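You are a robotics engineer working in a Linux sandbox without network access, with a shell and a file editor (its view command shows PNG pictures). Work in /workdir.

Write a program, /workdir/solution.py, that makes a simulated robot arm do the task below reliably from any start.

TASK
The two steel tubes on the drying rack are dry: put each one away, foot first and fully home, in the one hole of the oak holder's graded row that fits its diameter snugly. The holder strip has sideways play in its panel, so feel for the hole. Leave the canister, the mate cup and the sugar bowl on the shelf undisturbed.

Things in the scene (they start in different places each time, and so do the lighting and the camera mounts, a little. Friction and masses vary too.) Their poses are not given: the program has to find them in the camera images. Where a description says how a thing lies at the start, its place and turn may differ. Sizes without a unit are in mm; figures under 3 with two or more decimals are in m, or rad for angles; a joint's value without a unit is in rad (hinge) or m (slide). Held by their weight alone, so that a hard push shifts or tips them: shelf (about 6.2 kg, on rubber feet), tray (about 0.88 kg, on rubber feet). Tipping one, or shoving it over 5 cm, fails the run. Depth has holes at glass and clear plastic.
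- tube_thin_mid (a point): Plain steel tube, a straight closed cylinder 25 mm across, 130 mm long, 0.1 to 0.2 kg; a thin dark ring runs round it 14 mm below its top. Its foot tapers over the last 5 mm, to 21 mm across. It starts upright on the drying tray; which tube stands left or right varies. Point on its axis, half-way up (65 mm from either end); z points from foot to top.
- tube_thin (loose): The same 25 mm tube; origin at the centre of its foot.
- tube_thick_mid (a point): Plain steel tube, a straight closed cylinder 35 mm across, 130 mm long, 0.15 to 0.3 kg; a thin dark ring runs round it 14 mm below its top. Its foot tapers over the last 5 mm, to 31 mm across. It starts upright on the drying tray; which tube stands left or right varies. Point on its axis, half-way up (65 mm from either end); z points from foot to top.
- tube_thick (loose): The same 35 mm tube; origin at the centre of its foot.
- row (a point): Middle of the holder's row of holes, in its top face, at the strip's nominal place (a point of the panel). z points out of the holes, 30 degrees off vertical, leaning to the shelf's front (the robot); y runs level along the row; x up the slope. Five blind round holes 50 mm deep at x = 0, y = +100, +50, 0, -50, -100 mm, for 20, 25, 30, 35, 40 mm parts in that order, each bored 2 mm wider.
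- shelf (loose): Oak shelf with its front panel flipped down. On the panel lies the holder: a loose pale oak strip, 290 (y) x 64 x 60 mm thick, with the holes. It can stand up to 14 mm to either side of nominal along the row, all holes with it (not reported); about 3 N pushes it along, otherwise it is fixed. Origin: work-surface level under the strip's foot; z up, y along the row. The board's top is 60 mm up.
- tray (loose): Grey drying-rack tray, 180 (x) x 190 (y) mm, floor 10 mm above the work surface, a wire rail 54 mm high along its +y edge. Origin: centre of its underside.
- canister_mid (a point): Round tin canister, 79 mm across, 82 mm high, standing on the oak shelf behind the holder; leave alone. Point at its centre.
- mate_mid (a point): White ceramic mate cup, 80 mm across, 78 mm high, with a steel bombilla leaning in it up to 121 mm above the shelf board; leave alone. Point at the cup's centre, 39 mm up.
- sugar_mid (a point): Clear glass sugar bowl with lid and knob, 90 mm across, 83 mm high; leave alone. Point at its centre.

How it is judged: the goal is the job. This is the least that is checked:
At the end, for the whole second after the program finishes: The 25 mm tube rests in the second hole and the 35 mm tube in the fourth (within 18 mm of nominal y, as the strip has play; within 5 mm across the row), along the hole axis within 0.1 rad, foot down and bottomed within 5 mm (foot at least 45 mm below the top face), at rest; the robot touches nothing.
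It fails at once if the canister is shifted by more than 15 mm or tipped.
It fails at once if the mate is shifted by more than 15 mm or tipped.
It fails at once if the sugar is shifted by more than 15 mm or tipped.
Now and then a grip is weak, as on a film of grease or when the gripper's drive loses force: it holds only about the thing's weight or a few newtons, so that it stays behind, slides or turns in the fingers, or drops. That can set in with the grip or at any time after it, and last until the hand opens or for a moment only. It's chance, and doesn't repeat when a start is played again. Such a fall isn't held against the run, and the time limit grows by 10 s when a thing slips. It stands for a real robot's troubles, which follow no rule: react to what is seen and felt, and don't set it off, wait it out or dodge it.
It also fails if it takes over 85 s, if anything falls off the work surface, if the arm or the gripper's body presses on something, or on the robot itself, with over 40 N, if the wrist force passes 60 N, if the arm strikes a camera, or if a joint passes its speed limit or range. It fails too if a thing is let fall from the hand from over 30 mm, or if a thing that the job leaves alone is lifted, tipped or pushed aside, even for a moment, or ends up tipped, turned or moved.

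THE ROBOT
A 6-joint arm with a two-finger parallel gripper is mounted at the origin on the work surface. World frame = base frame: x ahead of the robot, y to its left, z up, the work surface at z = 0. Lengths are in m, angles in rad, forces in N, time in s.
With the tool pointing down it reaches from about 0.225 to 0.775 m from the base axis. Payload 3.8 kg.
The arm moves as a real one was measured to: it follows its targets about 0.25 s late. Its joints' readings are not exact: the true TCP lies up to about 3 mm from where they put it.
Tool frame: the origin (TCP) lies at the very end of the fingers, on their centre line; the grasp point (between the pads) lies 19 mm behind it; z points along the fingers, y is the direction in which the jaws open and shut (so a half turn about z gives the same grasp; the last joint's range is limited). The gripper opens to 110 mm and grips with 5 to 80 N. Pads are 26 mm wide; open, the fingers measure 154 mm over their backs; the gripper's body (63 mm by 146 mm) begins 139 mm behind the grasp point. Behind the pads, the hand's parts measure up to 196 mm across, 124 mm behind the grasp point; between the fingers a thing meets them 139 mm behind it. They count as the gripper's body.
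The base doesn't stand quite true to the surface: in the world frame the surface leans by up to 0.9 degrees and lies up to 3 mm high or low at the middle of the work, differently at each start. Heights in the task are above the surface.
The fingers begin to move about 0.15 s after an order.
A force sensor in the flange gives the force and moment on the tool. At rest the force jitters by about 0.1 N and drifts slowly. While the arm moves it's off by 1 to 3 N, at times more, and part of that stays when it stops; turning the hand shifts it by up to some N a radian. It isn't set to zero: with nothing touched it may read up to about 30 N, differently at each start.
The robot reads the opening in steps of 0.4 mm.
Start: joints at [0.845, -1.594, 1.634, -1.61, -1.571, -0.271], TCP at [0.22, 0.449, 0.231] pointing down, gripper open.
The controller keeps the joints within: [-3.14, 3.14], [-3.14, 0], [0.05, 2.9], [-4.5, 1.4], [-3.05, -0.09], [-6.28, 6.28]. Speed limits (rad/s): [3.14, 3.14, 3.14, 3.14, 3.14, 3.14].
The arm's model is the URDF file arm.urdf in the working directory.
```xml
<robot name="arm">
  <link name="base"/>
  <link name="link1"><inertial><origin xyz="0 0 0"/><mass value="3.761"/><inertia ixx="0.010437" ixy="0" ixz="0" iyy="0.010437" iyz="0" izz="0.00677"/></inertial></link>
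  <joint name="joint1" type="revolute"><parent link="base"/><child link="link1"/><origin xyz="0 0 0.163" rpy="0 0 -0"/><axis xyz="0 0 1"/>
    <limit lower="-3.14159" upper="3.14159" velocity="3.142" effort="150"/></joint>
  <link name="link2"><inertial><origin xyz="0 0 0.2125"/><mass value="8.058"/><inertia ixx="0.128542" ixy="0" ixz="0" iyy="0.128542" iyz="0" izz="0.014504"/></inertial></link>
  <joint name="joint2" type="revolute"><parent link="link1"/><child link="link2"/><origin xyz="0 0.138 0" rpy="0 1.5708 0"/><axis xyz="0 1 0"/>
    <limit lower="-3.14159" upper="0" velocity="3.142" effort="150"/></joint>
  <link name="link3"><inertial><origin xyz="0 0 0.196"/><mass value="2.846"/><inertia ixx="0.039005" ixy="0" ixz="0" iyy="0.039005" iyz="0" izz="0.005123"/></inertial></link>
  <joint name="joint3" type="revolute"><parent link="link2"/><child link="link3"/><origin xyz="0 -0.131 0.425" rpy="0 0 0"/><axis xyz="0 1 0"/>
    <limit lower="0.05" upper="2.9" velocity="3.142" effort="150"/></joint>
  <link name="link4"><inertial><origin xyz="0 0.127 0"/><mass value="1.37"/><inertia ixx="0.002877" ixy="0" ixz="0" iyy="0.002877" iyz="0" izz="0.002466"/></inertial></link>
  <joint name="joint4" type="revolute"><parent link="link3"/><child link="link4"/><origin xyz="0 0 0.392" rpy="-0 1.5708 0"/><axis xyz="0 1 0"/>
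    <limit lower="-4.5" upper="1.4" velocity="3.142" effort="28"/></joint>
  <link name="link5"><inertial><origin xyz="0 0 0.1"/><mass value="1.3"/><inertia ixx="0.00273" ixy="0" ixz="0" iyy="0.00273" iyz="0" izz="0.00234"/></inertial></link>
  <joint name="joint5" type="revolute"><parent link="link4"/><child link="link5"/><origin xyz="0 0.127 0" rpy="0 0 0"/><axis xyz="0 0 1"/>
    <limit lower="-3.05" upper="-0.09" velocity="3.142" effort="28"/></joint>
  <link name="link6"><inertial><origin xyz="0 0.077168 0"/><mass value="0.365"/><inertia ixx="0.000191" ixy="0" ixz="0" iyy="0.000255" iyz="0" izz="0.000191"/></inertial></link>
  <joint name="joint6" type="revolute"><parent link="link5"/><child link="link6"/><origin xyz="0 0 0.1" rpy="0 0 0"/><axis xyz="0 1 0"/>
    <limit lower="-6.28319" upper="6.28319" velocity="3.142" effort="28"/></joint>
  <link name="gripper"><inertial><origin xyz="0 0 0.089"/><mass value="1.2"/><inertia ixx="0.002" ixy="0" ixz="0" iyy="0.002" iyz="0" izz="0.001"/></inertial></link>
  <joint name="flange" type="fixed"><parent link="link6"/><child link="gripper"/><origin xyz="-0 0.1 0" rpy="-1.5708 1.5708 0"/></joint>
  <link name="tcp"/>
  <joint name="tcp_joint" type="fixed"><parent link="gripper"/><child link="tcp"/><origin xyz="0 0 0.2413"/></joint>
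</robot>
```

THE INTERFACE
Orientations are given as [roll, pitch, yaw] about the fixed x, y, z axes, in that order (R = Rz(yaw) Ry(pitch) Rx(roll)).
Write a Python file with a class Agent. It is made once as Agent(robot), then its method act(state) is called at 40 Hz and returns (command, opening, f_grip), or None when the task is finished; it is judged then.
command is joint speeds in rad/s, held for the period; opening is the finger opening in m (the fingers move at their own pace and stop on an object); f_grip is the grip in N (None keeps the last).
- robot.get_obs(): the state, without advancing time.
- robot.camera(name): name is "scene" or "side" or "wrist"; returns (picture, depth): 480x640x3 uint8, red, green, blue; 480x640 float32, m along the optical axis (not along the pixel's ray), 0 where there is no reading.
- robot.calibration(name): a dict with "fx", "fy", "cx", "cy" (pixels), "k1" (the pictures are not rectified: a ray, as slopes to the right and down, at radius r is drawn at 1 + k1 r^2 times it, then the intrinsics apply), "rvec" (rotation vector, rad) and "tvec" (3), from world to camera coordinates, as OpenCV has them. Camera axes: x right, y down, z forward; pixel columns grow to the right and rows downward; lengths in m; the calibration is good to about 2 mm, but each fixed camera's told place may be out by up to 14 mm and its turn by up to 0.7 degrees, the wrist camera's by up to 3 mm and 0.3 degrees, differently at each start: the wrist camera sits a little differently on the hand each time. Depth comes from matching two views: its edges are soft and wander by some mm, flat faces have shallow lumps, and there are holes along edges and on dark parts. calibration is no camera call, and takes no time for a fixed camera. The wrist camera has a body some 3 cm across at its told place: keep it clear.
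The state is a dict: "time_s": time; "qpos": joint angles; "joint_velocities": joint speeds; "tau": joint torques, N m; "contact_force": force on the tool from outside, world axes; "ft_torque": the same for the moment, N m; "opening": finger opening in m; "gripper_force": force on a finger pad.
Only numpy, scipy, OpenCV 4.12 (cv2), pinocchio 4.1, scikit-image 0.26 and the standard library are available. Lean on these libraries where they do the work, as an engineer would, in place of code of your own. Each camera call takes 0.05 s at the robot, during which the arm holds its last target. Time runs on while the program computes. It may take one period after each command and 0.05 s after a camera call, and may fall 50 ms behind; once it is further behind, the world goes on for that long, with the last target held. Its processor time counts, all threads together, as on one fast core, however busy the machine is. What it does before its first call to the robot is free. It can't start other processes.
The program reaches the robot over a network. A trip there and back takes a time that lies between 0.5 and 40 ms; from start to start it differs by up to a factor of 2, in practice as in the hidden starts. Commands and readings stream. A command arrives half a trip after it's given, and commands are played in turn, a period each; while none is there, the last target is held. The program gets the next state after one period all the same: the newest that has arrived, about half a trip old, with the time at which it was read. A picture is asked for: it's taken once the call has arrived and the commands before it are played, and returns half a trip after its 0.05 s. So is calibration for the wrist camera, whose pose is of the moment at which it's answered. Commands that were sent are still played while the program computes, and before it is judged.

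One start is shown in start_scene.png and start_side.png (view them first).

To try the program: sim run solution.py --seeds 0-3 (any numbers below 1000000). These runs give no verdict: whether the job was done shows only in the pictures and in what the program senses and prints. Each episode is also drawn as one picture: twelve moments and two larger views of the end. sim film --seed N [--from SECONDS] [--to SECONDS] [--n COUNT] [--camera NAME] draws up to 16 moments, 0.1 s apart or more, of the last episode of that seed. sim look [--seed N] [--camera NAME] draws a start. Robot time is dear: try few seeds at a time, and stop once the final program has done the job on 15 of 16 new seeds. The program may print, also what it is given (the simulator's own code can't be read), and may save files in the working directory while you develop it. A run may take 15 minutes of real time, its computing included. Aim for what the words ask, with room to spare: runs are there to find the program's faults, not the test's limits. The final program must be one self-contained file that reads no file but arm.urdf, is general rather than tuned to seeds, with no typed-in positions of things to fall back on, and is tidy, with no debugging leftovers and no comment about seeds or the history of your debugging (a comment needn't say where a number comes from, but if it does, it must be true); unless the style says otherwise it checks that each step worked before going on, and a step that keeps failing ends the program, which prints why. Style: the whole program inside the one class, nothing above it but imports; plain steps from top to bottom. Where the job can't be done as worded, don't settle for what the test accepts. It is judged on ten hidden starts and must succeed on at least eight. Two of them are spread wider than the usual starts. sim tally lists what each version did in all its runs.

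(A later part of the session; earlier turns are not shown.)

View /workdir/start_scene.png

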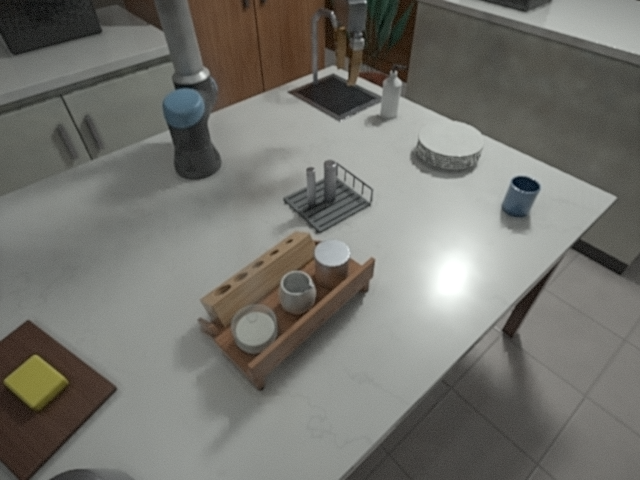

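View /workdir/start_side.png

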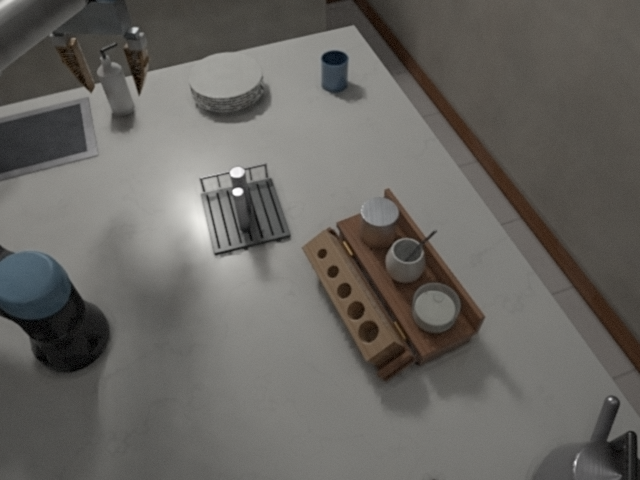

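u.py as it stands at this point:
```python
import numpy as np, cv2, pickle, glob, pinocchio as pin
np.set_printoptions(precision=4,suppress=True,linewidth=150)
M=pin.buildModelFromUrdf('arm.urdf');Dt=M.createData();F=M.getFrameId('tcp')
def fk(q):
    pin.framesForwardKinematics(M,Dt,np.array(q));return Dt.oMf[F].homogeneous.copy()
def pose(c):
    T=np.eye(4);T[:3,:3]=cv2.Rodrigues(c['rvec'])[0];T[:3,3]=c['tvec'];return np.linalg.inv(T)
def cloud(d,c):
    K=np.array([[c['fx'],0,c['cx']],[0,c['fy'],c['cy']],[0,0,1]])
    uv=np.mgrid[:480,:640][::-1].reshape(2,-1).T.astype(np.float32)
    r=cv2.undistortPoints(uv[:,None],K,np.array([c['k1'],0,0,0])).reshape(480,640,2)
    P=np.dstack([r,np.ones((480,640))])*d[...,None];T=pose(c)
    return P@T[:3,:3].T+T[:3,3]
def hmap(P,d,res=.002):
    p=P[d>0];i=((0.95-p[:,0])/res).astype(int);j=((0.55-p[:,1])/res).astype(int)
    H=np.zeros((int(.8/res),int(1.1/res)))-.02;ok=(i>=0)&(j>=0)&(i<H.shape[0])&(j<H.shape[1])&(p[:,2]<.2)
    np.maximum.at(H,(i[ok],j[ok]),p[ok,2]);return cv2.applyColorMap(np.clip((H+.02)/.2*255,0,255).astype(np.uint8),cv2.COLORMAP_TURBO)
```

```bash
cd /workdir; python3 -c "
from u import *
D=pickle.load(open(sorted(glob.glob('d/look*'))[2],'rb'));last=None
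for st,q in D['log']:
    v=(round(st['opening'],4),round(st['gripper_force'],0))
    if v!=last and st['time_s']>15: print('%.2f'%st['time_s'],v,fk(st['qpos'])[:3,3])
    last=v
im,d,c,st=D['T'];T=fk(st['qpos']);g=cv2.morphologyEx(d,cv2.MORPH_GRADIENT,np.ones((3,3)));l=(cloud(d,c)[(d>0)&(g<.006)]-T[:3,3])@T[:3,:3]
for z in np.arange(-.16,.02,.01):
    s=l[(abs(l[:,2]-z)<.003)&(l[:,1]>0)]
    if len(s):print('%.2f'%z,len(s),np.percentile(s[:,:2],[1,99],axis=0).T.ravel())
im,d,c,st=D['B'];T=fk(st['qpos']);p=cloud(d,c)[d>0];o=T[:3,3]+.1*T[:3,2];y=T[:3,1];x=np.cross(y,[0,0,1]);l=np.c_[(p-o)@x,(p-o)@y,p[:,2]]
l=l[(abs(l[:,1])<.22)&(l[:,0]<.35)&(((p-T[:3,3])@T[:3,2])>.03)]
for z in (.03,.06,.1,.13):print(z,np.percentile(l[abs(l[:,2]-z)<.005][:,:2],[.3,99.7],axis=0).T.ravel())
"
cat > solution.py <<'E'
import itertools

import cv2
import numpy as np
import pinocchio as pin
from scipy import ndimage, optimize


class Agent:
    """Puts the two steel tubes from the drying tray into their holes in the oak holder.

    The steps are generators that yield one joint target per period; `job` lists them.
    A step that cannot be completed raises RuntimeError. Poses are pinocchio SE3s.
    A tube's pose has its origin at the foot and z towards the top.
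    """

    PERIOD = 0.025
    LOWER = np.array([-3.1, -3.1, 0.1, -4.45, -2.95, -6.0])
    UPPER = np.array([3.1, -0.05, 2.8, 1.35, -0.2, 6.0])
    JOINT_SPEED = np.array([1.2, 1.2, 1.2, 1.4, 1.4, 2.0])
    X, Y, Z = np.eye(3)

    LENGTH = 0.130
    RING = 0.014                            # dark ring, below the top
    RADIUS = {"thick": 0.0175, "thin": 0.0125}
    HOLE_OF = {"thick": 3, "thin": 1}
    HOLE_Y = np.array([0.1, 0.05, 0.0, -0.05, -0.1])
    HOLE_RADIUS = np.array([0.011, 0.0135, 0.016, 0.0185, 0.021])
    HOLE_DEPTH = 0.050
    HOLE_TILT = np.radians(30)

    WIDE_OPEN = 0.110
    HOLD_AT = 0.073                         # fingertips, above the foot
    CARRY_GRIP = 40.0
    INSERT_GRIP = 20.0
    TRAVEL_HEIGHT = 0.25
    TRIES = 4

    def __init__(self, robot):
        cv2.setNumThreads(1)
        self.robot = robot
        self.model = pin.buildModelFromUrdf("arm.urdf")
        self.data = self.model.createData()
        self.tcp = self.model.getFrameId("tcp")
        self.rays = {}                      # per camera: each pixel's ray
        self.first_depth = {}               # per fixed camera: depth at the start
        self.camera_error = np.zeros(3)     # wrist camera's true minus told place, tool frame
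        self.surface = np.zeros(3)          # work surface: z = a x + b y + c
        self.row = None                     # middle of the holes where the strip now stands
        self.last_seen = {}                 # per tube: where to look for it first
        self.state = None
        self.target = None
        self.opening = self.WIDE_OPEN
        self.grip = self.CARRY_GRIP
        self.steps = self.job()

    def act(self, state):
        self.state = state
        if self.target is None:
            self.target = np.array(state["qpos"])
        try:
            target = next(self.steps)
        except StopIteration:
            return None
        except RuntimeError as reason:
            self.say(f"giving up: {reason}")
            return None
        speeds = (target - self.target) / self.PERIOD
        self.target = target
        return speeds, self.opening, self.grip

    def say(self, text):
        print(f"{self.state['time_s']:5.1f} s  {text}")

    # ------------------------------------------------------------------ the job

    def job(self):
        self.find_holder()
        yield from self.measure_holder()
        for name in self.RADIUS:
            yield from self.put_away(name)
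        view = self.look("wrist")
        for name in self.RADIUS:
            if not self.is_home(self.tube_in_hole(view, name)):
                raise RuntimeError(f"the {name} tube is not seen at home in the last check")
        self.say("both tubes are home")

    def measure_holder(self):
        """See the row twice, half a turn apart: the wrist camera's mounting error changes sign."""
        first, second = self.both_ways(self.row * self.grasp_pose(0.10))
        yield from self.move(self.raised(first), first, speed=0.4)
        rows = []
        for pose in (first, second):
            yield from self.move(pose)
            yield from self.settle()
            rows.append(self.fit_row(self.look("wrist")))
        if any(row is None for row in rows):
            raise RuntimeError("the wrist camera cannot make out the row of holes")
        self.row = pin.SE3.Interpolate(*rows, 0.5)
        self.camera_error = second.rotation.T @ (self.row.translation - rows[1].translation)
        self.surface = self.fit_surface(self.look("wrist"))

    def put_away(self, name):
        tube = None
        for _ in range(self.TRIES):
            try:
                if tube is None:
                    tube, view = yield from self.find_tube(name)
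                    held = yield from self.pick_up(name, tube, view)
                    yield from self.carry(name, held)
                else:
                    yield from self.grasp_in_hole(name, tube)
                yield from self.insert(name)
            except RuntimeError as reason:
                if self.holding(name):
                    raise
                self.say(f"{name} tube: {reason}")
            yield from self.let_go(name)
            tube = yield from self.inspect_hole(name)
            if self.is_home(tube):
                self.say(f"{name} tube is home, {1000 * self.depth_of(tube):.1f} mm deep")
                return
        raise RuntimeError(f"the {name} tube is not home after {self.TRIES} tries")

    def find_tube(self, name):
        """Hold the wrist camera over each likely place until it shows the tube."""
        yield from self.move(self.raised(self.goal()))
        for place in self.likely_places(name):
            outward = self.unit(place * [1, 1, 0])
            reach = np.clip(place @ outward - 0.08, 0.25, 0.72)
            pose = self.frame(reach * outward + 0.21 * self.Z, -self.Z, -outward)
            yield from self.move(self.raised(pose), pose, speed=0.4)
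            yield from self.settle()
            view = self.look("wrist")
            for other, radius in self.RADIUS.items():
                if (standing := self.standing_tube(view, radius)) is not None:
                    self.last_seen[other] = standing.translation.copy()
            tube = self.standing_tube(view, self.RADIUS[name])
            if tube is None:
                tube = self.fallen_tube(view, self.RADIUS[name])
            if tube is not None:
                return tube, view
        raise RuntimeError("it is nowhere to be seen")

    def pick_up(self, name, tube, view):
        """Grasp the tube and check that it comes along; return its pose in the hand."""
        grasp, self.opening = self.plan_grasp(name, tube, view)
        approach = self.backed(grasp, 0.085)
        yield from self.move(self.raised(approach, 0.20), approach)
        yield from self.move(grasp, speed=0.12, force_limit=12)
        yield from self.close_on(name)
        expected = self.hand().actInv(tube)
        yield from self.move(self.shifted(grasp, 0.02 * self.Z))
        yield from self.settle(0.002)
        held = self.tube_in_hand(name)
        if np.linalg.norm((held.translation - expected.translation)[[0, 2]]) > 0.007:
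            yield from self.move(grasp, speed=0.02, force_limit=6, must_arrive=False)
            yield from self.open_fingers(name)
            raise RuntimeError("it slipped as it was lifted")
        return held

    def carry(self, name, held):
        """Go round the front of the shelf, never over the things on it, to above the hole."""
        shelf = self.shelf()
        hover = self.hand_for(name, held, -0.05)
        route = [self.raised(self.goal())]
        x, y, _ = shelf.actInv(route[0].translation)
        corners = [[-0.11, self.HOLE_Y[self.HOLE_OF[name]], 0.22]]
        if x > -0.07 and abs(y) > 0.18:
            corners.insert(0, [-0.07, np.copysign(0.21, y), self.TRAVEL_HEIGHT])
        route += [self.frame(shelf.act(np.array(c)), -self.Z, hover.rotation[:, 0]) for c in corners]
        for target in self.move(*route, hover):
            self.last_seen[name] = self.hand().translation.copy()
            if not self.holding(name):
                raise RuntimeError("it dropped on the way")
            yield target

    def grasp_in_hole(self, name, tube):
        """Take hold again of a tube that stands in its hole but is not fully home."""
        self.opening = 2 * self.RADIUS[name] + 0.025
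        grasp = self.both_ways(tube * self.grasp_pose(self.HOLD_AT + 0.015))[0]
        yield from self.move(self.backed(grasp, 0.06), grasp, speed=0.1, force_limit=12)
        yield from self.close_on(name)

    def insert(self, name):
        """Line the tube up as it sits in the hand, and feel round the seen place for the hole."""
        self.grip = self.INSERT_GRIP
        yield from self.settle()
        held = self.tube_in_hand(name)
        for x, y in [(0, 0), (0, 0), (0, 3), (0, -3), (3, 0), (-3, 0), (0, 6), (0, -6)]:
            aim = np.array([x, y, 0]) / 1000
            if self.depth_of(self.hand() * held) < 0.010:
                start = self.hand_for(name, held, -0.006, aim)
                yield from self.move(start, speed=0.08, force_limit=10, must_arrive=False)
                yield from self.settle()
                held = self.tube_in_hand(name)
            yield from self.feed(name, held)
            yield from self.settle()
            held = self.tube_in_hand(name)
            depth = self.depth_of(self.hand() * held)
            if depth > self.HOLE_DEPTH - 0.004 or (depth > 0.025 and self.finger_room() < 0.008):
                return
            self.say(f"{name} tube stopped {1000 * depth:.0f} mm into the hole")
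        raise RuntimeError(f"the {name} tube does not go into its hole")

    def feed(self, name, held):
        """Push along the hole, giving way to side forces, until the tube meets something."""
        axes = self.row.rotation
        readings = []
        for target in self.wait(0.15):
            readings.append(self.state["contact_force"])
            yield target
        zero = np.mean(readings, axis=0)
        force = np.zeros(3)
        pose = self.goal()
        for _ in self.wait(10.0):
            force += 0.5 * ((self.state["contact_force"] - zero) @ axes - force)
            depth = self.depth_of(pose * held)
            blocked = force[2] > 9 or np.linalg.norm(force) > 25
            spent = depth > self.HOLE_DEPTH + 0.006 or self.finger_room() < 0.005
            if blocked or spent or not self.holding(name):
                break
            side = force[:2] - np.clip(force[:2], -2.5, 2.5)
            speed = 0.030 if 0.012 < depth < self.HOLE_DEPTH - 0.006 else 0.012
            speed /= 1 + np.linalg.norm(side) / 3
            velocity = np.append(np.clip(0.0005 * side, -0.005, 0.005), -speed)
            pose = self.shifted(pose, axes @ velocity * self.PERIOD)
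            yield self.joints_for(pose, self.target)
        yield from self.halt()

    def let_go(self, name):
        """Open the fingers and draw them back from whatever stands between them."""
        yield from self.open_fingers(name)
        if self.goal().translation[2] < 0.18:
            yield from self.move(self.backed(self.goal(), 0.09), speed=0.2)

    def inspect_hole(self, name):
        """With the hand at the holder: update the strip's place; return the tube in the hole."""
        self.opening = self.WIDE_OPEN
        pose = self.both_ways(self.hole(name) * self.grasp_pose(0.125))[0]
        if np.linalg.norm(pose.translation - self.goal().translation) > 0.12:
            return None
        yield from self.move(pose)
        yield from self.settle()
        view = self.look("wrist")
        if (row := self.fit_row(view)) is not None:
            self.row = self.shifted(self.row, self.row.rotation[:, 1] * self.row.actInv(row.translation)[1])
        return self.tube_in_hole(view, name)

    def close_on(self, name):
        yield from self.settle()
        self.opening, self.grip = 0.0, self.CARRY_GRIP
        yield from self.wait(0.6)
        if not self.holding(name):
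            raise RuntimeError("the fingers did not close on it")

    def open_fingers(self, name):
        if self.opening == 0:
            self.opening = max(self.state["opening"], 2 * self.RADIUS[name]) + 0.02
            yield from self.wait(0.5)

    def holding(self, name):
        return self.opening == 0 and -0.007 < self.state["opening"] - 2 * self.RADIUS[name] < 0.004

    def is_home(self, tube):
        return tube is not None and abs(self.depth_of(tube) - self.HOLE_DEPTH) < 0.003

    # ------------------------------------------------------------------ seeing

    def look(self, camera):
        """Take a picture; `points` holds each pixel's place in the world, NaN where unknown."""
        picture, depth = self.robot.camera(camera)
        told = self.robot.calibration(camera)
        matrix = np.array([[told["fx"], 0, told["cx"]], [0, told["fy"], told["cy"]], [0, 0, 1]])
        lens = np.array([told["k1"], 0, 0, 0])
        if camera not in self.rays:
            pixels = np.indices(depth.shape)[::-1].reshape(2, -1).T.astype(np.float32)
            slopes = cv2.undistortPoints(pixels[:, None], matrix, lens).reshape(*depth.shape, 2)
            self.rays[camera] = np.dstack([slopes, np.ones(depth.shape)])
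        pose = pin.SE3(pin.exp3(np.array(told["rvec"])), np.array(told["tvec"])).inverse()
        if camera == "wrist":
            pose = self.shifted(pose, self.hand().rotation @ self.camera_error)
        depth = np.where(depth > 0, depth, np.nan)
        points = (self.rays[camera] * depth[..., None]) @ pose.rotation.T + pose.translation
        return {"shade": np.log(picture.mean(axis=2) + 5), "depth": depth, "points": points,
                "pose": pose, "matrix": matrix, "lens": lens}

    def sample(self, view, image, points, order=1):
        """An image's values where the given world points are drawn."""
        seen = self.local(view["pose"], points).reshape(-1, 3)
        pixels = cv2.projectPoints(seen, np.zeros(3), np.zeros(3), view["matrix"], view["lens"])[0]
        values = ndimage.map_coordinates(image, pixels[:, 0, ::-1].T, order=order, mode="nearest")
        return values.reshape(points.shape[:-1])

    def normals(self, view):
        known = np.isfinite(view["depth"]).astype(float)
        weight = cv2.GaussianBlur(known, (0, 0), 1.5)[..., None] + 1e-9
        smooth = cv2.GaussianBlur(np.nan_to_num(view["points"]), (0, 0), 1.5) / weight
        return self.unit(np.cross(np.gradient(smooth, axis=0), np.gradient(smooth, axis=1)))

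    def fit_surface(self, view):
        points = view["points"][::4, ::4].reshape(-1, 3)
        points = points[np.linalg.norm(points, axis=1) < 0.85]
        plane = np.zeros(3)
        for band in (0.04, 0.015, 0.008, 0.004, 0.003):
            plane = self.fit_plane(points[abs(self.height(points, plane)) < band])
        return plane

    def find_holder(self):
        """Roughly place the strip: the largest face that slopes as its top does."""
        view = self.look("side")
        points, normals = view["points"], self.normals(view)
        points[..., 2] = self.height(points, self.fit_surface(view))
        sloping = ((abs(points[..., 2] - 0.085) < 0.02) & (np.linalg.norm(points, axis=2) < 0.9)
                   & (abs(normals[..., 2] - np.cos(self.HOLE_TILT)) < 0.1))
        points, normals = points[sloping], normals[sloping]
        most = 150
        for yaw in np.radians(np.arange(-80, 81, 2)):
            axes = pin.rpy.rpyToMatrix(0, -self.HOLE_TILT, yaw)
            face = points[normals @ axes[:, 2] > 0.96] @ axes
            counts, levels = np.histogram(face[:, 2], np.arange(-1, 1, 0.002))
            level = levels[np.convolve(counts, np.ones(3), "same").argmax()] + 0.001
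            face = face[abs(face[:, 2] - level) < 0.003]
            if len(face) > most:
                most = len(face)
                face = face[abs(face[:, 1] - np.median(face[:, 1])) < 0.2]
                self.row = pin.SE3(axes, axes @ np.percentile(face, [2, 98], axis=0).mean(axis=0))
        if self.row is None:
            raise RuntimeError("the side camera does not show the holder")

    def fit_row(self, view):
        """The row's pose from a wrist picture, or None if the holes do not show."""
        # The top face's plane, from depth.
        row = self.row
        points = view["points"][::2, ::2].reshape(-1, 3)
        for band in (0.02, 0.008, 0.003, 0.002, 0.0015, 0.001):
            face = self.local(row, points)
            face = face[(abs(face) < [0.03, 0.13, band]).all(axis=1)]
            if len(face) < 200:
                return None
            a, b, c = self.fit_plane(face) if band < 0.005 else (0, 0, np.median(face[:, 2]))
            row = row * pin.SE3(pin.rpy.rpyToMatrix(b, -a, 0), c * self.Z)

        # The strip's outline and holes, matched to the depth in that plane on a 1 mm grid.
        relief = self.local(row, view["points"])[..., 2]
        grid = np.moveaxis(np.mgrid[-75:76, -195:196, :1][..., 0], 0, -1) / 1000
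        x, y = grid[33:-33, 40:-40, :1], grid[33:-33, 40:-40, 1:2]
        wood = (abs(x) < 0.032) & (abs(y) < 0.145) & (np.hypot(x, y - self.HOLE_Y) > self.HOLE_RADIUS)
        template = np.float32(2 * wood.all(axis=2) - 1)
        matches = []
        for turn in np.radians([-4, -2, 0, 2, 4]):
            turned = row * self.turn(turn)
            level = self.sample(view, relief, self.world(turned, grid), order=0)
            flush = np.float32(abs(level) < 0.003) - np.float32(level < -0.003)
            _, score, _, (j, i) = cv2.minMaxLoc(cv2.matchTemplate(flush, template, cv2.TM_CCORR))
            matches.append((score, turned * self.turn(0, (i - 33) / 1000, (j - 40) / 1000)))
        row = max(matches, key=lambda match: match[0])[1]

        # The five rims together, from the picture's dark-to-light edges.
        shade = cv2.GaussianBlur(view["shade"], (0, 0), 0.7)
        angles = np.tile(np.linspace(0, 2 * np.pi, 48, endpoint=False), 5)
        spokes = np.c_[np.cos(angles), np.sin(angles), 0 * angles]
        along, radii = np.repeat(self.HOLE_Y, 48), np.repeat(self.HOLE_RADIUS, 48)
        rims = np.outer(along, self.Y) + spokes * radii[:, None]
        effect = np.c_[spokes[:, :2], -spokes[:, 0] * along, np.ones(len(along))]
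        for span in (0.0035, 0.002):
            steps = np.arange(-span, span + 1e-6, 0.0002)
            lines = self.world(row, rims[:, None] + spokes[:, None] * steps[:, None])
            rise = ndimage.gaussian_filter1d(self.sample(view, shade, lines), 2, order=1)
            hidden = (self.sample(view, relief, lines, order=0) > 0.003).any(axis=1)
            clear = (rise.max(axis=1) > 0.012) & ~hidden
            if clear.sum() < 50:
                return None
            edges = steps[rise.argmax(axis=1)]
            fit = optimize.least_squares(lambda p: 1000 * (effect @ p - edges)[clear], np.zeros(4),
                                         loss="cauchy", f_scale=0.3, x_scale=0.001)
            row = row * self.turn(fit.x[2], *fit.x[:2])
        return row if (abs(fit.fun) < 0.5).sum() > max(40, 0.45 * clear.sum()) else None

    def likely_places(self, name):
        """Where the tube was last seen, then where the fixed cameras show something tall or new."""
        if name in self.last_seen:
            yield self.last_seen[name]
        places = []
        for camera in ("side", "scene"):
            view = self.look(camera)
            points = view["points"]
            height = self.height(points, self.fit_surface(view))
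            on_shelf = (abs(self.local(self.shelf(), points)[..., :2] - [0.07, 0]) < [0.15, 0.18]).all(axis=2)
            tall = (height > 0.10) & (height < 0.19) & ~on_shelf
            new = view["depth"] < self.first_depth.setdefault(camera, view["depth"]) - 0.012
            in_reach = abs(np.linalg.norm(points[..., :2], axis=2) - 0.52) < 0.36
            blobs, _ = ndimage.label((tall | (new & (abs(height - 0.055) < 0.045))) & in_reach)
            for pixels in ndimage.value_indices(blobs, ignore_value=0).values():
                blob = points[pixels]
                if len(blob) > 25 and height[pixels].max() < 0.16 and blob.std(axis=0).max() < 0.05:
                    places.append(np.median(blob, axis=0))
        near = self.last_seen.get(name, self.row.translation)
        places.sort(key=lambda place: np.linalg.norm((place - near)[:2]))
        for _ in range(4):
            if places:
                together = np.linalg.norm(np.array(places) - places[0], axis=1) < 0.16
                yield np.array(places)[together].mean(axis=0)
                places = list(np.array(places)[~together])

    def standing_tube(self, view, radius):
        """An upright tube, known by its top: a lone flat disc of the right size and height."""
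        points = view["points"]
        height = self.height(points, self.surface)
        up = self.unit(np.append(-self.surface[:2], 1))
        band = abs(height - 0.14) < 0.022
        blobs, _ = ndimage.label(ndimage.binary_closing(band, iterations=2))
        for pixels in ndimage.value_indices(blobs * band, ignore_value=0).values():
            level = np.percentile(height[pixels], 80)
            cap = points[pixels][abs(height[pixels] - level) < 0.004]
            if len(cap) < 150 or not -0.005 < level - self.LENGTH < 0.016:
                continue
            outline = cv2.convexHull(np.float32(1000 * cap[:, :2]))
            shape = cv2.moments(outline)
            size = np.sqrt(shape["m00"] / np.pi)
            if abs(size / 1000 + 0.0015 - radius) < 0.0025 and cv2.minEnclosingCircle(outline)[1] < 1.3 * size:
                x, y = np.array([shape["m10"], shape["m01"]]) / shape["m00"] / 1000
                return self.frame([x, y, np.median(cap[:, 2])] - self.LENGTH * up, up, self.X)
        return None

    def fallen_tube(self, view, radius):
        """A tube that lies or leans, known by its side: the normals meet on a line."""
        points, normals = view["points"][::2, ::2], self.normals(view)[::2, ::2]
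        facing = (normals * self.unit(view["pose"].translation - points)).sum(axis=2) > 0.5
        bend = np.hypot(*(np.linalg.norm(change, axis=2) for change in np.gradient(normals, axis=(0, 1))))
        curved = facing & (bend > 0.06) & (abs(self.height(points, self.surface) - 0.074) < 0.06)
        points, normals = points[curved], normals[curved]
        cores = points - radius * normals
        random = np.random.default_rng(0)
        guesses = []
        for core in random.permutation(cores)[:250]:
            near = cores[np.linalg.norm(cores - core, axis=1) < 0.08] - core
            lines = self.unit(random.choice(near, 12))
            on_line = (near ** 2).sum(axis=1)[:, None] - (near @ lines.T) ** 2 < 0.003 ** 2
            best = on_line.sum(axis=0).argmax()
            guesses.append((on_line[:, best].sum(), core + near[on_line[:, best]].mean(axis=0), lines[best]))
        guesses.sort(key=lambda guess: -guess[0])
        for _ in range(6):
            if not guesses:
                break
            _, middle, axis = guesses[0]
            guesses = [g for g in guesses if np.linalg.norm(np.cross(g[1] - middle, axis)) > 0.01]
            tube = self.confirm_tube(view, middle, axis, radius)
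            if tube is not None:
                return self.top_by_ring(view, tube, radius)
        return None

    def confirm_tube(self, view, middle, axis, radius):
        """Fit a cylinder near a guessed axis; keep it if it has the tube's length and girth."""
        tube = self.frame(middle, axis, view["pose"].translation - middle)
        points = self.local(tube, view["points"].reshape(-1, 3))
        points = points[(abs(points - [radius, 0, 0]) < [0.7 * radius, radius, 0.16]).all(axis=1)]
        side = points[abs(points[:, 2]) < 0.045]
        if len(side) < 200:
            return None
        fits = {r: self.fit_cylinder(side, r) for r in self.RADIUS.values()}
        change, share = fits[radius]
        if share < 0.6 or share < max(fit[1] for fit in fits.values()):
            return None
        x, y, z = self.local(change, points).T
        along = np.sort(z[(abs(np.hypot(x, y) - radius) < 0.003) & (abs(y) < 0.5 * radius)])
        along = max(np.split(along, np.flatnonzero(np.diff(along) > 0.008) + 1), key=len)
        if len(along) < 100 or abs(np.ptp(along) - self.LENGTH) > 0.012:
            return None
        return self.backed(tube * change, (self.LENGTH - along[0] - along[-1]) / 2)

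    def top_by_ring(self, view, tube, radius):
        """Turn a tube's pose end for end if the dark ring shows nearer its origin."""
        poses = [tube, tube * pin.SE3(np.diag([1.0, -1.0, -1.0]), self.LENGTH * self.Z)]
        angle, z = np.meshgrid(np.linspace(-0.8, 0.8, 21), np.arange(-0.007, 0.007, 0.00025))
        patch = np.dstack([radius * np.cos(angle), radius * np.sin(angle), self.LENGTH - self.RING + z])
        dips = []
        for pose in poses:
            shade = self.sample(view, view["shade"], self.world(pose, patch)).mean(axis=1)
            dips.append(ndimage.black_tophat(shade, 15).max())
        return poses[int(np.argmax(dips))]

    def tube_in_hand(self, name):
        """The held tube's pose in the tool frame, from its top and side between the fingers."""
        if not self.holding(name):
            raise RuntimeError("it slipped out of the fingers")
        radius = self.RADIUS[name]
        points = self.look("wrist")["points"].reshape(-1, 3)
        points = self.local(self.hand(), points)
        points = points[(abs(points) < [0.11, 0.6 * radius, 0.11]).all(axis=1)]
        most, tube = 100, None
        bins = np.arange(-0.16, 0.16, 0.002)
        for pitch in np.radians(np.arange(-90, 91, 1.5)):
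            axes = pin.rpy.rpyToMatrix(0, pitch, 0)
            x, y, z = (points @ axes).T
            bulge = np.sqrt(radius ** 2 - y ** 2)
            for centres in (x + bulge, x - bulge):
                counts = np.histogram2d(centres, z, bins)[0]
                spread = (counts > 0).sum(axis=1) * (abs(bins[:-1]) < 0.04)
                centre = bins[spread.argmax()] + 0.001
                inside = abs(x - centre) < bulge + 0.002
                if inside.sum() > most:
                    top = np.percentile(z[inside], 2)
                    skin = inside & (z < top + self.LENGTH) & ((abs(centres - centre) < 0.0015) | (z < top + 0.003))
                    if skin.sum() > most:
                        most = skin.sum()
                        tube = self.frame(axes @ [centre, 0, top + self.LENGTH], -axes[:, 2], axes[:, 0])
        if tube is None:
            raise RuntimeError("it does not show between the fingers")
        side = self.local(tube, points)
        side = side[(abs(np.hypot(*side[:, :2].T) - radius) < 0.004) & (abs(side[:, 2] - 0.073) < 0.051)]
        if len(side) > 50:
            tube = tube * self.fit_cylinder(side, radius, free=[1, 0])[0]
        return tube

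    def tube_in_hole(self, view, name):
        """The tube that stands in the named tube's hole, known by its top; None if there is none."""
        hole = self.hole(name)
        x, y, z = self.local(hole, view["points"].reshape(-1, 3)).T
        cap = z[(np.hypot(x, y) < 0.6 * self.RADIUS[name]) & (z > 0.07) & (z < 0.122)]
        return self.backed(hole, self.LENGTH - np.median(cap)) if len(cap) > 60 else None

    def fit_cylinder(self, points, radius, free=(1, 1)):
        """The small move that puts the z axis on a cylinder's, and the share of points that fit."""
        def moved(p):
            return self.frame(np.append(p[:2] * free, 0), np.append(p[2:] * free, 1), self.X)

        def misfit(p):
            return 1000 * (np.linalg.norm(self.local(moved(p), points)[:, :2], axis=1) - radius)

        fit = optimize.least_squares(misfit, np.zeros(4), loss="cauchy", f_scale=0.7,
                                     x_scale=[0.001, 0.001, 0.02, 0.02], max_nfev=25)
        return moved(fit.x), np.mean(abs(fit.fun) < 1)

    # ------------------------------------------------------------------ planning

    def plan_grasp(self, name, tube, view):
        """The reachable grasp, and the opening for it, that leaves the hand most room."""
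        radius = self.RADIUS[name]
        upright = tube.rotation[2, 2] > 0.9
        opening = 2 * radius + (0.03 if upright else 0.016)

        # Height maps of everything but the tube, grown by ever wider margins.
        steep = np.hypot(*np.gradient(view["depth"])) > 0.004
        points = view["points"][np.isfinite(view["depth"]) & ~ndimage.binary_dilation(steep, iterations=2)]
        x, y, z = self.local(tube, points).T
        own = (np.hypot(x, y) < radius + 0.007) & (abs(z - self.LENGTH / 2) < 0.072)
        points = points[~own & (points[:, 2] < 0.19)]

        def cells(p):
            return tuple(np.clip((p - tube.translation)[:, :2] / 0.003 + 125, 0, 249).astype(int).T)

        tops = np.full((250, 250), -1.0)
        np.maximum.at(tops, cells(points), points[:, 2])
        maps = [ndimage.maximum_filter(tops, size) for size in (1, 5, 11, 19)]

        outline = self.hand_outline(opening)
        options = []
        for lean, roll, hold in itertools.product([0] if upright else [0, 30, 45, 60], range(0, 360, 10),
                                                  [0] if upright else [0, 0.015, 0.03]):
            grasp = tube * self.turn(np.radians(roll)) * self.grasp_pose(self.HOLD_AT + hold, np.radians(lean))
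            grasp = self.backed(grasp, -0.35 * radius * lean / 60)
            hand = self.world(grasp, outline)
            hits = [np.sum(hand[:, 2] < top[cells(hand)]) for top in maps]
            if hits[0] == 0 and grasp.rotation[2, 2] < -0.65 and self.height(hand, self.surface).min() > 0.001:
                turning = np.linalg.norm(pin.log3(self.goal().rotation.T @ grasp.rotation))
                slant = abs(grasp.rotation[2, 1])
                options.append((np.dot(hits, [0, 1, 0.2, 0.05]) + turning + 10 * slant + 100 * hold, grasp))
        for _, grasp in sorted(options, key=lambda option: option[0]):
            if all(self.reachable(pose) for pose in (grasp, self.raised(self.backed(grasp, 0.085)))):
                return grasp, opening
        raise RuntimeError("there is no room or reach to grasp it")

    def hand_outline(self, opening):
        """Points on the fingers, the gripper's body and the wrist camera, in the tool frame."""
        fingers = [(x, side * (opening / 2 + back * (0.008 + 0.26 * z)), -z)
                   for z in np.arange(0, 0.16, 0.008) for x in np.linspace(-0.013, 0.013, 5)
                   for side in (-1, 1) for back in (0, 0.5, 1)]
        body = itertools.product(np.linspace(-0.032, 0.032, 5), np.linspace(-0.073, 0.073, 11), [-0.158])
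        camera = itertools.product([-0.1, -0.08, -0.06], [-0.035, -0.017, 0], [-0.2])
        return np.array([*fingers, *body, *camera])

    def grasp_pose(self, height, lean=0.0):
        """The tool on a frame's z axis, pointing down it or leaning off it, camera uppermost."""
        return pin.SE3(pin.rpy.rpyToMatrix(np.pi, -lean, 0), height * self.Z)

    def hand_for(self, name, held, depth, aim=np.zeros(3)):
        """The tool pose that has the held tube on its hole's axis, the foot at the given depth.

        The jaws close across the row, where they centre the tube and the strip cannot give.
        A tube held at a slant is turned instead so that the hand comes from above.
        """
        foot = self.hole(name) * pin.SE3(np.eye(3), aim - depth * self.Z)
        poses = [foot * self.turn(k * np.pi / 2) * held.inverse() for k in range(4)]
        if held.rotation[2, 2] > -np.cos(np.radians(20)):
            return min(poses, key=lambda pose: pose.rotation[2, 2])
        return max(poses[::2], key=lambda pose: pose.rotation[:, 0] @ self.goal().rotation[:, 0])

    def both_ways(self, pose):
        """A tool pose and its half turn, the one nearer the present pose first."""
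        return sorted([pose, pose * self.turn(np.pi)],
                      key=lambda way: -way.rotation[:, 0] @ self.goal().rotation[:, 0])

    def hole(self, name):
        return self.row * self.turn(0, y=self.HOLE_Y[self.HOLE_OF[name]])

    def shelf(self):
        """A level frame under the middle of the row, x towards the back of the shelf."""
        return self.frame(self.row.translation * [1, 1, 0], self.Z, self.row.rotation[:, 0])

    def depth_of(self, tube):
        return -self.row.actInv(tube.translation)[2]

    def finger_room(self):
        """How far the fingertips' target is above the strip's top face."""
        tips = self.world(self.goal(), np.outer([-0.013, 0.013], self.X))
        return self.local(self.row, tips)[:, 2].min()

    # ------------------------------------------------------------------ moving

    def move(self, *poses, speed=0.3, force_limit=25, must_arrive=True):
        """Take the TCP through the poses in straight lines with rounded corners; stop on a knock."""
        path, times = [self.target], [0.0]
        for pose in poses:
            start = self.pose_at(path[-1])
            shift = pose.translation - start.translation
            tilt = pin.log3(pin.Quaternion.FromTwoVectors(start.rotation[:, 2], pose.rotation[:, 2]).matrix())
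            count = int(np.linalg.norm(shift) / 0.015 + np.linalg.norm(tilt) / 0.08) + 1
            leg = [path[-1]]
            for part in np.arange(1, count + 1) / count:
                between = pin.SE3(pin.exp3(part * tilt) @ start.rotation, start.translation + part * shift)
                leg.append(self.joints_for(between, leg[-1]))
            leg = np.array(leg)
            spin = pin.log3(between.rotation.T @ pose.rotation)[2]
            if abs(leg[-1, 5] + spin) > self.UPPER[5]:
                spin -= np.copysign(2 * np.pi, leg[-1, 5] + spin)
            leg[:, 5] += np.linspace(0, spin, count + 1)
            spans = (abs(np.diff(leg, axis=0)) / self.JOINT_SPEED).max(axis=1)
            times += list(times[-1] + np.cumsum(np.maximum(spans, np.linalg.norm(shift) / count / speed)))
            path += list(leg[1:])
        if times[-1] < 0.001:
            return
        ticks = np.arange(-0.2, times[-1] + 0.25, self.PERIOD)
        targets = np.array([np.interp(ticks, times, joint) for joint in np.transpose(path)]).T
        zero = self.state["contact_force"]
        for target in ndimage.gaussian_filter1d(targets, 4, axis=0, mode="nearest", radius=8):
            if np.linalg.norm(self.state["contact_force"] - zero) > force_limit:
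                yield from self.halt()
                if must_arrive:
                    raise RuntimeError("the hand met something on its way")
                return
            yield target

    def halt(self):
        """Take the target back to where the lagging arm is, so that it stops pressing on."""
        here = np.array(self.state["qpos"])
        count = int((abs(here - self.target) / self.JOINT_SPEED).max() / self.PERIOD) + 1
        yield from np.linspace(self.target, here, count + 1)[1:]

    def settle(self, tolerance=0.0007):
        for target in self.wait(0.7):
            if abs(self.state["qpos"] - target).max() < tolerance:
                return
            yield target

    def wait(self, seconds):
        for _ in range(round(seconds / self.PERIOD)):
            yield self.target

    def hand(self):
        return self.pose_at(np.array(self.state["qpos"]))

    def goal(self):
        return self.pose_at(self.target)

    def pose_at(self, joints):
        pin.framesForwardKinematics(self.model, self.data, joints)
        return self.data.oMf[self.tcp].copy()

    def joints_for(self, pose, joints):
        """Inverse kinematics, from nearby joint angles; `move` keeps the last joint in range."""
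        for _ in range(50):
            error = pin.log6(self.pose_at(joints).actInv(pose)).vector
            if abs(error).max() < 1e-6 and ((self.LOWER < joints) & (joints < self.UPPER))[:5].all():
                return joints
            jacobian = pin.computeFrameJacobian(self.model, self.data, joints, self.tcp)
            step = np.linalg.lstsq(jacobian, error, rcond=1e-4)[0]
            joints = joints + step / max(1, abs(step).max() / 0.3)
        raise RuntimeError(f"the arm cannot reach {pose.translation.round(3)}")

    def reachable(self, pose):
        try:
            self.joints_for(pose, self.target)
        except RuntimeError:
            return False
        return True

    # ------------------------------------------------------------------ geometry

    def frame(self, origin, z, rough_x):
        z = self.unit(z)
        y = self.unit(np.cross(z, rough_x))
        return pin.SE3(np.column_stack([np.cross(y, z), y, z]), np.array(origin))

    def raised(self, pose, height=TRAVEL_HEIGHT):
        return self.shifted(pose, max(0, height - pose.translation[2]) * self.Z)

    def backed(self, pose, distance):
        return self.shifted(pose, -distance * pose.rotation[:, 2])

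    @staticmethod
    def shifted(pose, shift):
        return pin.SE3(pose.rotation, pose.translation + shift)

    @staticmethod
    def turn(angle, x=0.0, y=0.0):
        return pin.SE3(pin.rpy.rpyToMatrix(0, 0, angle), np.array([x, y, 0.0]))

    @staticmethod
    def local(pose, points):
        return (points - pose.translation) @ pose.rotation

    @staticmethod
    def world(pose, points):
        return points @ pose.rotation.T + pose.translation

    @staticmethod
    def unit(vectors):
        return vectors / (np.linalg.norm(vectors, axis=-1, keepdims=True) + 1e-15)

    @staticmethod
    def fit_plane(points):
        return np.linalg.lstsq(np.c_[points[:, :2], np.ones(len(points))], points[:, 2], rcond=None)[0]

    @staticmethod
    def height(points, plane):
        return points[..., 2] - points[..., :2] @ plane[:2] - plane[2]
E
cat > devtail.py <<'E'

import pickle, time
np.set_printoptions(precision=2,suppress=True,linewidth=150)
Base=Agent
class Agent(Base):
    def __init__(s,r):
        super().__init__(r); s.log=[]; s.shots=[]; s.id=int(time.time()*1000)%10**8; s.gf=None
    def act(s,st):
        o=s.inject(super().act(st)); s.log.append((st,s.target))
        if s.opening==0 and 0.015<st['opening']<.04:
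            w=0<st['gripper_force']<15
            if w!=s.gf and (w or s.gf): s.say(f"   gf {st['gripper_force']:.1f}")
            s.gf=w
        if o is None:
            print('id',s.id); pickle.dump((s.log,s.shots,s.row,s.surface,s.rays),open(f'd/run_{s.id}.pkl','wb'))
        return o
    def inject(s,o): return o
    def look(s,c):
        v=super().look(c); s.shots.append((c,s.state,{k:(x.astype(np.float32) if k=='shade' else x) for k,x in v.items() if k!='points'})); return v
    def fit_row(s,v):
        r=super().fit_row(v); s.say(f"   row {None if r is None else s.row.actInv(r).translation*1e3} at {s.row.translation} camerr {s.camera_error*1e3}"); return r
    def tube_in_hand(s,n):
        t=super().tube_in_hand(n); s.say(f"   held {t.translation*1e3} pitch {np.degrees(np.arcsin(t.rotation[0,2])):.1f} inhole {s.hole(n).actInv(s.hand()*t).translation*1e3} op {s.state['opening']:.4f}"); return t
    def feed(s,n,h):
        z=s.state['contact_force'];F=[]
        for t in super().feed(n,h):
            F.append(np.append((s.state['contact_force']-z)@s.row.rotation,s.depth_of(s.hand()*h)));yield t
        F=np.array(F);m=F[:,3]<.045
        s.say(f"   feed max before bottom {abs(F[m,:3]).max(0) if m.any() else None} end {F[-1,:3]}")
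E
cat solution.py devtail.py > dev.py; sim run dev.py --seeds 0-3
```

```text
16.06 (0.0671, 0.0) [0.6299 0.1318 0.0823]
16.08 (0.0607, 0.0) [0.6299 0.1318 0.0823]
16.11 (0.0528, 0.0) [0.6299 0.1318 0.0823]
16.13 (0.0441, 0.0) [0.6299 0.1318 0.0823]
16.16 (0.0345, 2.0) [0.6299 0.1318 0.0823]
16.18 (0.0326, 30.0) [0.63   0.1318 0.0823]
20.44 (0.0322, 24.0) [0.5766 0.0011 0.2746]
20.47 (0.0326, 18.0) [ 0.5732 -0.0046  0.275 ]
20.49 (0.0326, 17.0) [ 0.5696 -0.0103  0.2754]
20.52 (0.0326, 16.0) [ 0.5659 -0.016   0.2757]
20.62 (0.0318, 30.0) [ 0.5503 -0.0382  0.2764]
-0.16 1209 [-0.0249 -0.0227  0.0005  0.0467]
-0.14 627 [-0.0142 -0.0032  0.0651  0.0693]
-0.13 1248 [-0.0146  0.0059  0.0652  0.077 ]
-0.12 2414 [-0.0139  0.0114  0.0534  0.0842]
-0.11 1284 [-0.0127  0.011   0.0532  0.0908]
-0.10 1080 [-0.0127  0.0107  0.0536  0.0886]
-0.09 952 [-0.0128  0.0104  0.0538  0.089 ]
-0.08 662 [-0.0126  0.0102  0.0539  0.0906]
-0.07 468 [-0.0123  0.0101  0.0535  0.082 ]
-0.06 306 [-0.0122  0.0102  0.0534  0.0796]
-0.05 284 [-0.0122  0.0093  0.0537  0.0764]
-0.04 189 [-0.0124  0.0094  0.0536  0.0717]
-0.03 217 [-0.0123  0.0101  0.0533  0.0699]
-0.02 120 [-0.0117  0.0103  0.0534  0.0654]
-0.01 62 [-0.0113  0.0065  0.054   0.0587]
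0.03 [-0.1819  0.2804 -0.2054  0.2149]
0.06 [-0.0315  0.1865 -0.1789  0.1739]
0.1 [-0.0491  0.2079 -0.1831  0.179 ]
0.13 [-0.0456  0.1922 -0.0625  0.153 ]
seed 0: stopped at 44.47 s: the program stopped with an error, or used up its computing time (44.47 s, 1.72 s of it while the program computed)
  peaks (forces smoothed over 0.04 s; joint_speed as a share of its limit): {'wrist_N': 21.84, 'joint_speed': 0.63}
  printed:
    Traceback (most recent call last):
      File "/workdir/dev.py", line 752, in act
        print('id',s.id); pickle.dump((s.log,s.shots,s.row,s.surface,s.rays),open(f'd/run_{s.id}.pkl','wb'))
                          ~~~~~~~~~~~^^^^^^^^^^^^^^^^^^^^^^^^^^^^^^^^^^^^^^^^^^^^^^^^^^^^^^^^^^^^^^^^^^^^^^^
    OSError: [Errno 27] File too large
      3.0 s     row [4.84 5.29 0.41] at [ 0.55 -0.08  0.08] camerr [0. 0. 0.]
      5.9 s     row [8.84 7.49 0.41] at [ 0.55 -0.08  0.08] camerr [0. 0. 0.]
     13.9 s     held [-0.89  0.   72.85] pitch -0.2 inhole [-19.37 407.53 -49.21] op 0.0322
     17.7 s     held [-1.26  0.   72.96] pitch 0.0 inhole [-0.03  0.06 49.71] op 0.0326
     19.4 s     held [-0.92  0.   73.06] pitch -0.1 inhole [-0.74  0.06  5.78] op 0.0326
     23.1 s     feed max before bottom [1.23 1.63 0.95] end [-0.87  1.03 14.95]
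     23.5 s     held [-0.58  0.   72.68] pitch -0.3 inhole [ -0.36  -0.03 -50.26] op 0.0326
     26.1 s     row [-0.42 -0.76  0.65] at [ 0.56 -0.08  0.09] camerr [-2.   1.1 -0. ]
     26.1 s  thick tube is home, 49.5 mm deep
     32.7 s     held [-0.51  0.   72.85] pitch 0.2 inhole [-88.64 237.47  -8.59] op 0.0222
     35.9 s     held [-0.08  0.   73.1 ] pitch -0.1 inhole [-0.77  0.02 49.61] op 0.0226
     37.6 s     held [-0.24  0.   73.17] pitch 0.0 inhole [-0.15  0.03  5.87] op 0.0226
     41.3 s     feed max before bottom [1.14 0.96 0.68] end [-1.1   0.62 12.29]
     41.7 s     held [-0.1   0.   72.69] pitch 0.0 inhole [  0.53   0.05 -50.69] op 0.0226
     44.2 s     row [ 0.69  1.28 -0.01] at [ 0.56 -0.08  0.09] camerr [-2.   1.1 -0. ]
     44.2 s  thin tube is home, 50.3 mm deep
     44.2 s  both tubes are home
    id 16600944
seed 1: stopped at 49.63 s: the program stopped with an error, or used up its computing time (49.63 s, 2.17 s of it while the program computed)
  peaks (forces smoothed over 0.04 s; joint_speed as a share of its limit): {'wrist_N': 23.59, 'joint_speed': 0.63}
  printed:
    Traceback (most recent call last):
      File "/workdir/dev.py", line 752, in act
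        print('id',s.id); pickle.dump((s.log,s.shots,s.row,s.surface,s.rays),open(f'd/run_{s.id}.pkl','wb'))
                          ~~~~~~~~~~~^^^^^^^^^^^^^^^^^^^^^^^^^^^^^^^^^^^^^^^^^^^^^^^^^^^^^^^^^^^^^^^^^^^^^^^
    OSError: [Errno 27] File too large
      3.3 s     row [-1.6  10.06  1.93] at [ 0.44 -0.12  0.08] camerr [0. 0. 0.]
      6.2 s     row [2.91 7.24 2.01] at [ 0.44 -0.12  0.08] camerr [0. 0. 0.]
     17.7 s     held [ 0.24  0.   72.01] pitch -0.2 inhole [ 166.    406.68 -156.49] op 0.0326
     21.9 s     held [ 0.04  0.   72.13] pitch -0.1 inhole [-0.05  0.13 49.8 ] op 0.0330
     23.6 s     held [ 0.56  0.   72.18] pitch -0.4 inhole [-0.73  0.12  5.94] op 0.0330
     27.1 s     feed max before bottom [0.93 0.72 0.85] end [-2.04  1.62 15.03]
     27.6 s     held [ 0.06  0.   71.88] pitch -0.1 inhole [ -0.05  -0.48 -49.32] op 0.0330
     30.2 s     row [-0.54 -0.73  0.02] at [ 0.44 -0.11  0.08] camerr [-2.25 -1.41  0.04]
     30.2 s  thick tube is home, 49.2 mm deep
     37.4 s     held [ 0.2   0.   72.04] pitch -0.0 inhole [  86.93  343.34 -110.01] op 0.0222
     40.9 s     held [ 0.13  0.   72.26] pitch -0.1 inhole [-0.17  0.11 49.72] op 0.0226
     42.7 s     held [-0.02  0.   72.25] pitch 0.1 inhole [-0.03  0.08  6.01] op 0.0226
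     46.3 s     feed max before bottom [1.3  1.08 1.16] end [-0.62  2.3  16.93]
     46.8 s     held [ 0.25  0.   71.82] pitch -0.0 inhole [  0.28  -0.46 -49.31] op 0.0226
     49.4 s     row [0.85 0.01 0.2 ] at [ 0.44 -0.11  0.08] camerr [-2.25 -1.41  0.04]
     49.4 s  thin tube is home, 49.4 mm deep
     49.4 s  both tubes are home
    id 16601046
seed 2: stopped at 47.68 s: the program stopped with an error, or used up its computing time (47.68 s, 2.32 s of it while the program computed)
  peaks (forces smoothed over 0.04 s; joint_speed as a share of its limit): {'wrist_N': 22.91, 'joint_speed': 0.63}
  printed:
    Traceback (most recent call last):
      File "/workdir/dev.py", line 752, in act
        print('id',s.id); pickle.dump((s.log,s.shots,s.row,s.surface,s.rays),open(f'd/run_{s.id}.pkl','wb'))
                          ~~~~~~~~~~~^^^^^^^^^^^^^^^^^^^^^^^^^^^^^^^^^^^^^^^^^^^^^^^^^^^^^^^^^^^^^^^^^^^^^^^
    OSError: [Errno 27] File too large
      2.9 s     row [-14.2   -9.69   0.16] at [ 0.53 -0.08  0.08] camerr [0. 0. 0.]
      5.9 s     row [-8.13 -6.58  0.16] at [ 0.53 -0.08  0.08] camerr [0. 0. 0.]
     14.6 s     held [-1.33  0.   70.85] pitch -0.6 inhole [-25.79 466.4  -45.32] op 0.0326
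     18.5 s     held [-1.95  0.   71.07] pitch -0.2 inhole [ 0.15  0.1  49.58] op 0.0326
     20.4 s     held [-1.34  0.   71.13] pitch -0.5 inhole [-1.08  0.11  5.75] op 0.0326
     23.9 s     feed max before bottom [1.37 0.97 1.03] end [-0.88  1.24 14.61]
     24.3 s     held [-1.14  0.   70.68] pitch -0.7 inhole [ -0.74  -0.01 -48.42] op 0.0326
     26.9 s     row [-0.52 -0.36  0.23] at [ 0.52 -0.09  0.08] camerr [-3.04  1.56  0.  ]
     26.9 s  thick tube is home, 48.5 mm deep
     35.8 s     held [-0.37  0.   71.24] pitch -0.0 inhole [-22.58 278.31 -47.09] op 0.0222
     39.2 s     held [-0.24  0.   71.34] pitch -0.1 inhole [-0.37  0.03 49.82] op 0.0226
     40.8 s     held [-0.14  0.   71.42] pitch -0.2 inhole [-0.32  0.03  5.91] op 0.0226
     44.4 s     feed max before bottom [1.37 1.15 1.14] end [-1.06  1.01 16.1 ]
     44.9 s     held [-0.11  0.   70.8 ] pitch -0.2 inhole [  0.6    0.01 -48.9 ] op 0.0226
     47.4 s     row [0.48 0.55 0.23] at [ 0.52 -0.09  0.08] camerr [-3.04  1.56  0.  ]
     47.4 s  thin tube is home, 49.2 mm deep
     47.4 s  both tubes are home
    id 16600979
seed 3: stopped at 48.64 s: the program stopped with an error, or used up its computing time (48.64 s, 1.76 s of it while the program computed)
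  peaks (forces smoothed over 0.04 s; joint_speed as a share of its limit): {'wrist_N': 24.49, 'joint_speed': 0.63}
  printed:
    Traceback (most recent call last):
      File "/workdir/dev.py", line 752, in act
        print('id',s.id); pickle.dump((s.log,s.shots,s.row,s.surface,s.rays),open(f'd/run_{s.id}.pkl','wb'))
                          ~~~~~~~~~~~^^^^^^^^^^^^^^^^^^^^^^^^^^^^^^^^^^^^^^^^^^^^^^^^^^^^^^^^^^^^^^^^^^^^^^^
    OSError: [Errno 27] File too large
      3.2 s     row [-8.09  2.27 -2.06] at [ 0.48 -0.12  0.08] camerr [0. 0. 0.]
      6.1 s     row [-5.99  3.16 -1.96] at [ 0.48 -0.12  0.08] camerr [0. 0. 0.]
     14.3 s     held [ 1.37  0.   71.24] pitch -0.0 inhole [ 114.6   294.55 -126.46] op 0.0322
     17.1 s     gf 15.0
     17.2 s     gf 40.0
     18.2 s     held [ 5.19  0.   76.54] pitch -2.0 inhole [-4.11  0.11 44.62] op 0.0326
     19.9 s     held [ 5.54  0.   76.51] pitch -2.3 inhole [-0.59  0.1   5.97] op 0.0326
     23.4 s     feed max before bottom [1.18 1.23 0.98] end [-1.1   1.61 14.96]
     23.9 s     held [ 5.5   0.   76.05] pitch -2.2 inhole [ -0.17  -0.41 -48.47] op 0.0326
     26.4 s     row [-0.59 -0.01  0.18] at [ 0.48 -0.12  0.08] camerr [-1.05  0.45  0.05]
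     26.4 s  thick tube is home, 48.8 mm deep
     33.5 s     held [ 0.72  0.   71.5 ] pitch -0.2 inhole [  77.94  307.81 -104.67] op 0.0210
     37.0 s     held [14.14  0.   72.31] pitch -8.0 inhole [-13.68   0.07  49.11] op 0.0222
     38.7 s     held [17.74  0.   72.19] pitch -10.0 inhole [-3.8   0.06  5.57] op 0.0222
     39.7 s     feed max before bottom [ 0.94  1.49 12.69] end [ 0.75  1.28 12.69]
     40.2 s     held [18.67  0.   71.7 ] pitch -10.5 inhole [-3.77 -0.4   1.2 ] op 0.0222
     40.2 s  thin tube stopped -1 mm into the hole
     41.4 s     held [18.32  0.   71.94] pitch -10.3 inhole [0.16 0.05 5.69] op 0.0222
     44.9 s     feed max before bottom [0.85 0.76 1.83] end [-1.72  1.56 16.72]
     45.5 s     held [18.01  0.   71.65] pitch -10.3 inhole [  1.26  -0.28 -48.34] op 0.0222
     48.4 s     row [ 0.35  0.14 -0.04] at [ 0.48 -0.12  0.08] camerr [-1.05  0.45  0.05]
     48.4 s  thin tube is home, 49.1 mm deep
     48.4 s  both tubes are home
    id 16600944
seed 0 drawn, picture: /workdir/pics/film_13_0.png
seed 1 drawn, picture: /workdir/pics/film_13_1.png
seed 2 drawn, picture: /workdir/pics/film_13_2.png
seed 3 drawn, picture: /workdir/pics/film_13_3.png
4 run
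```

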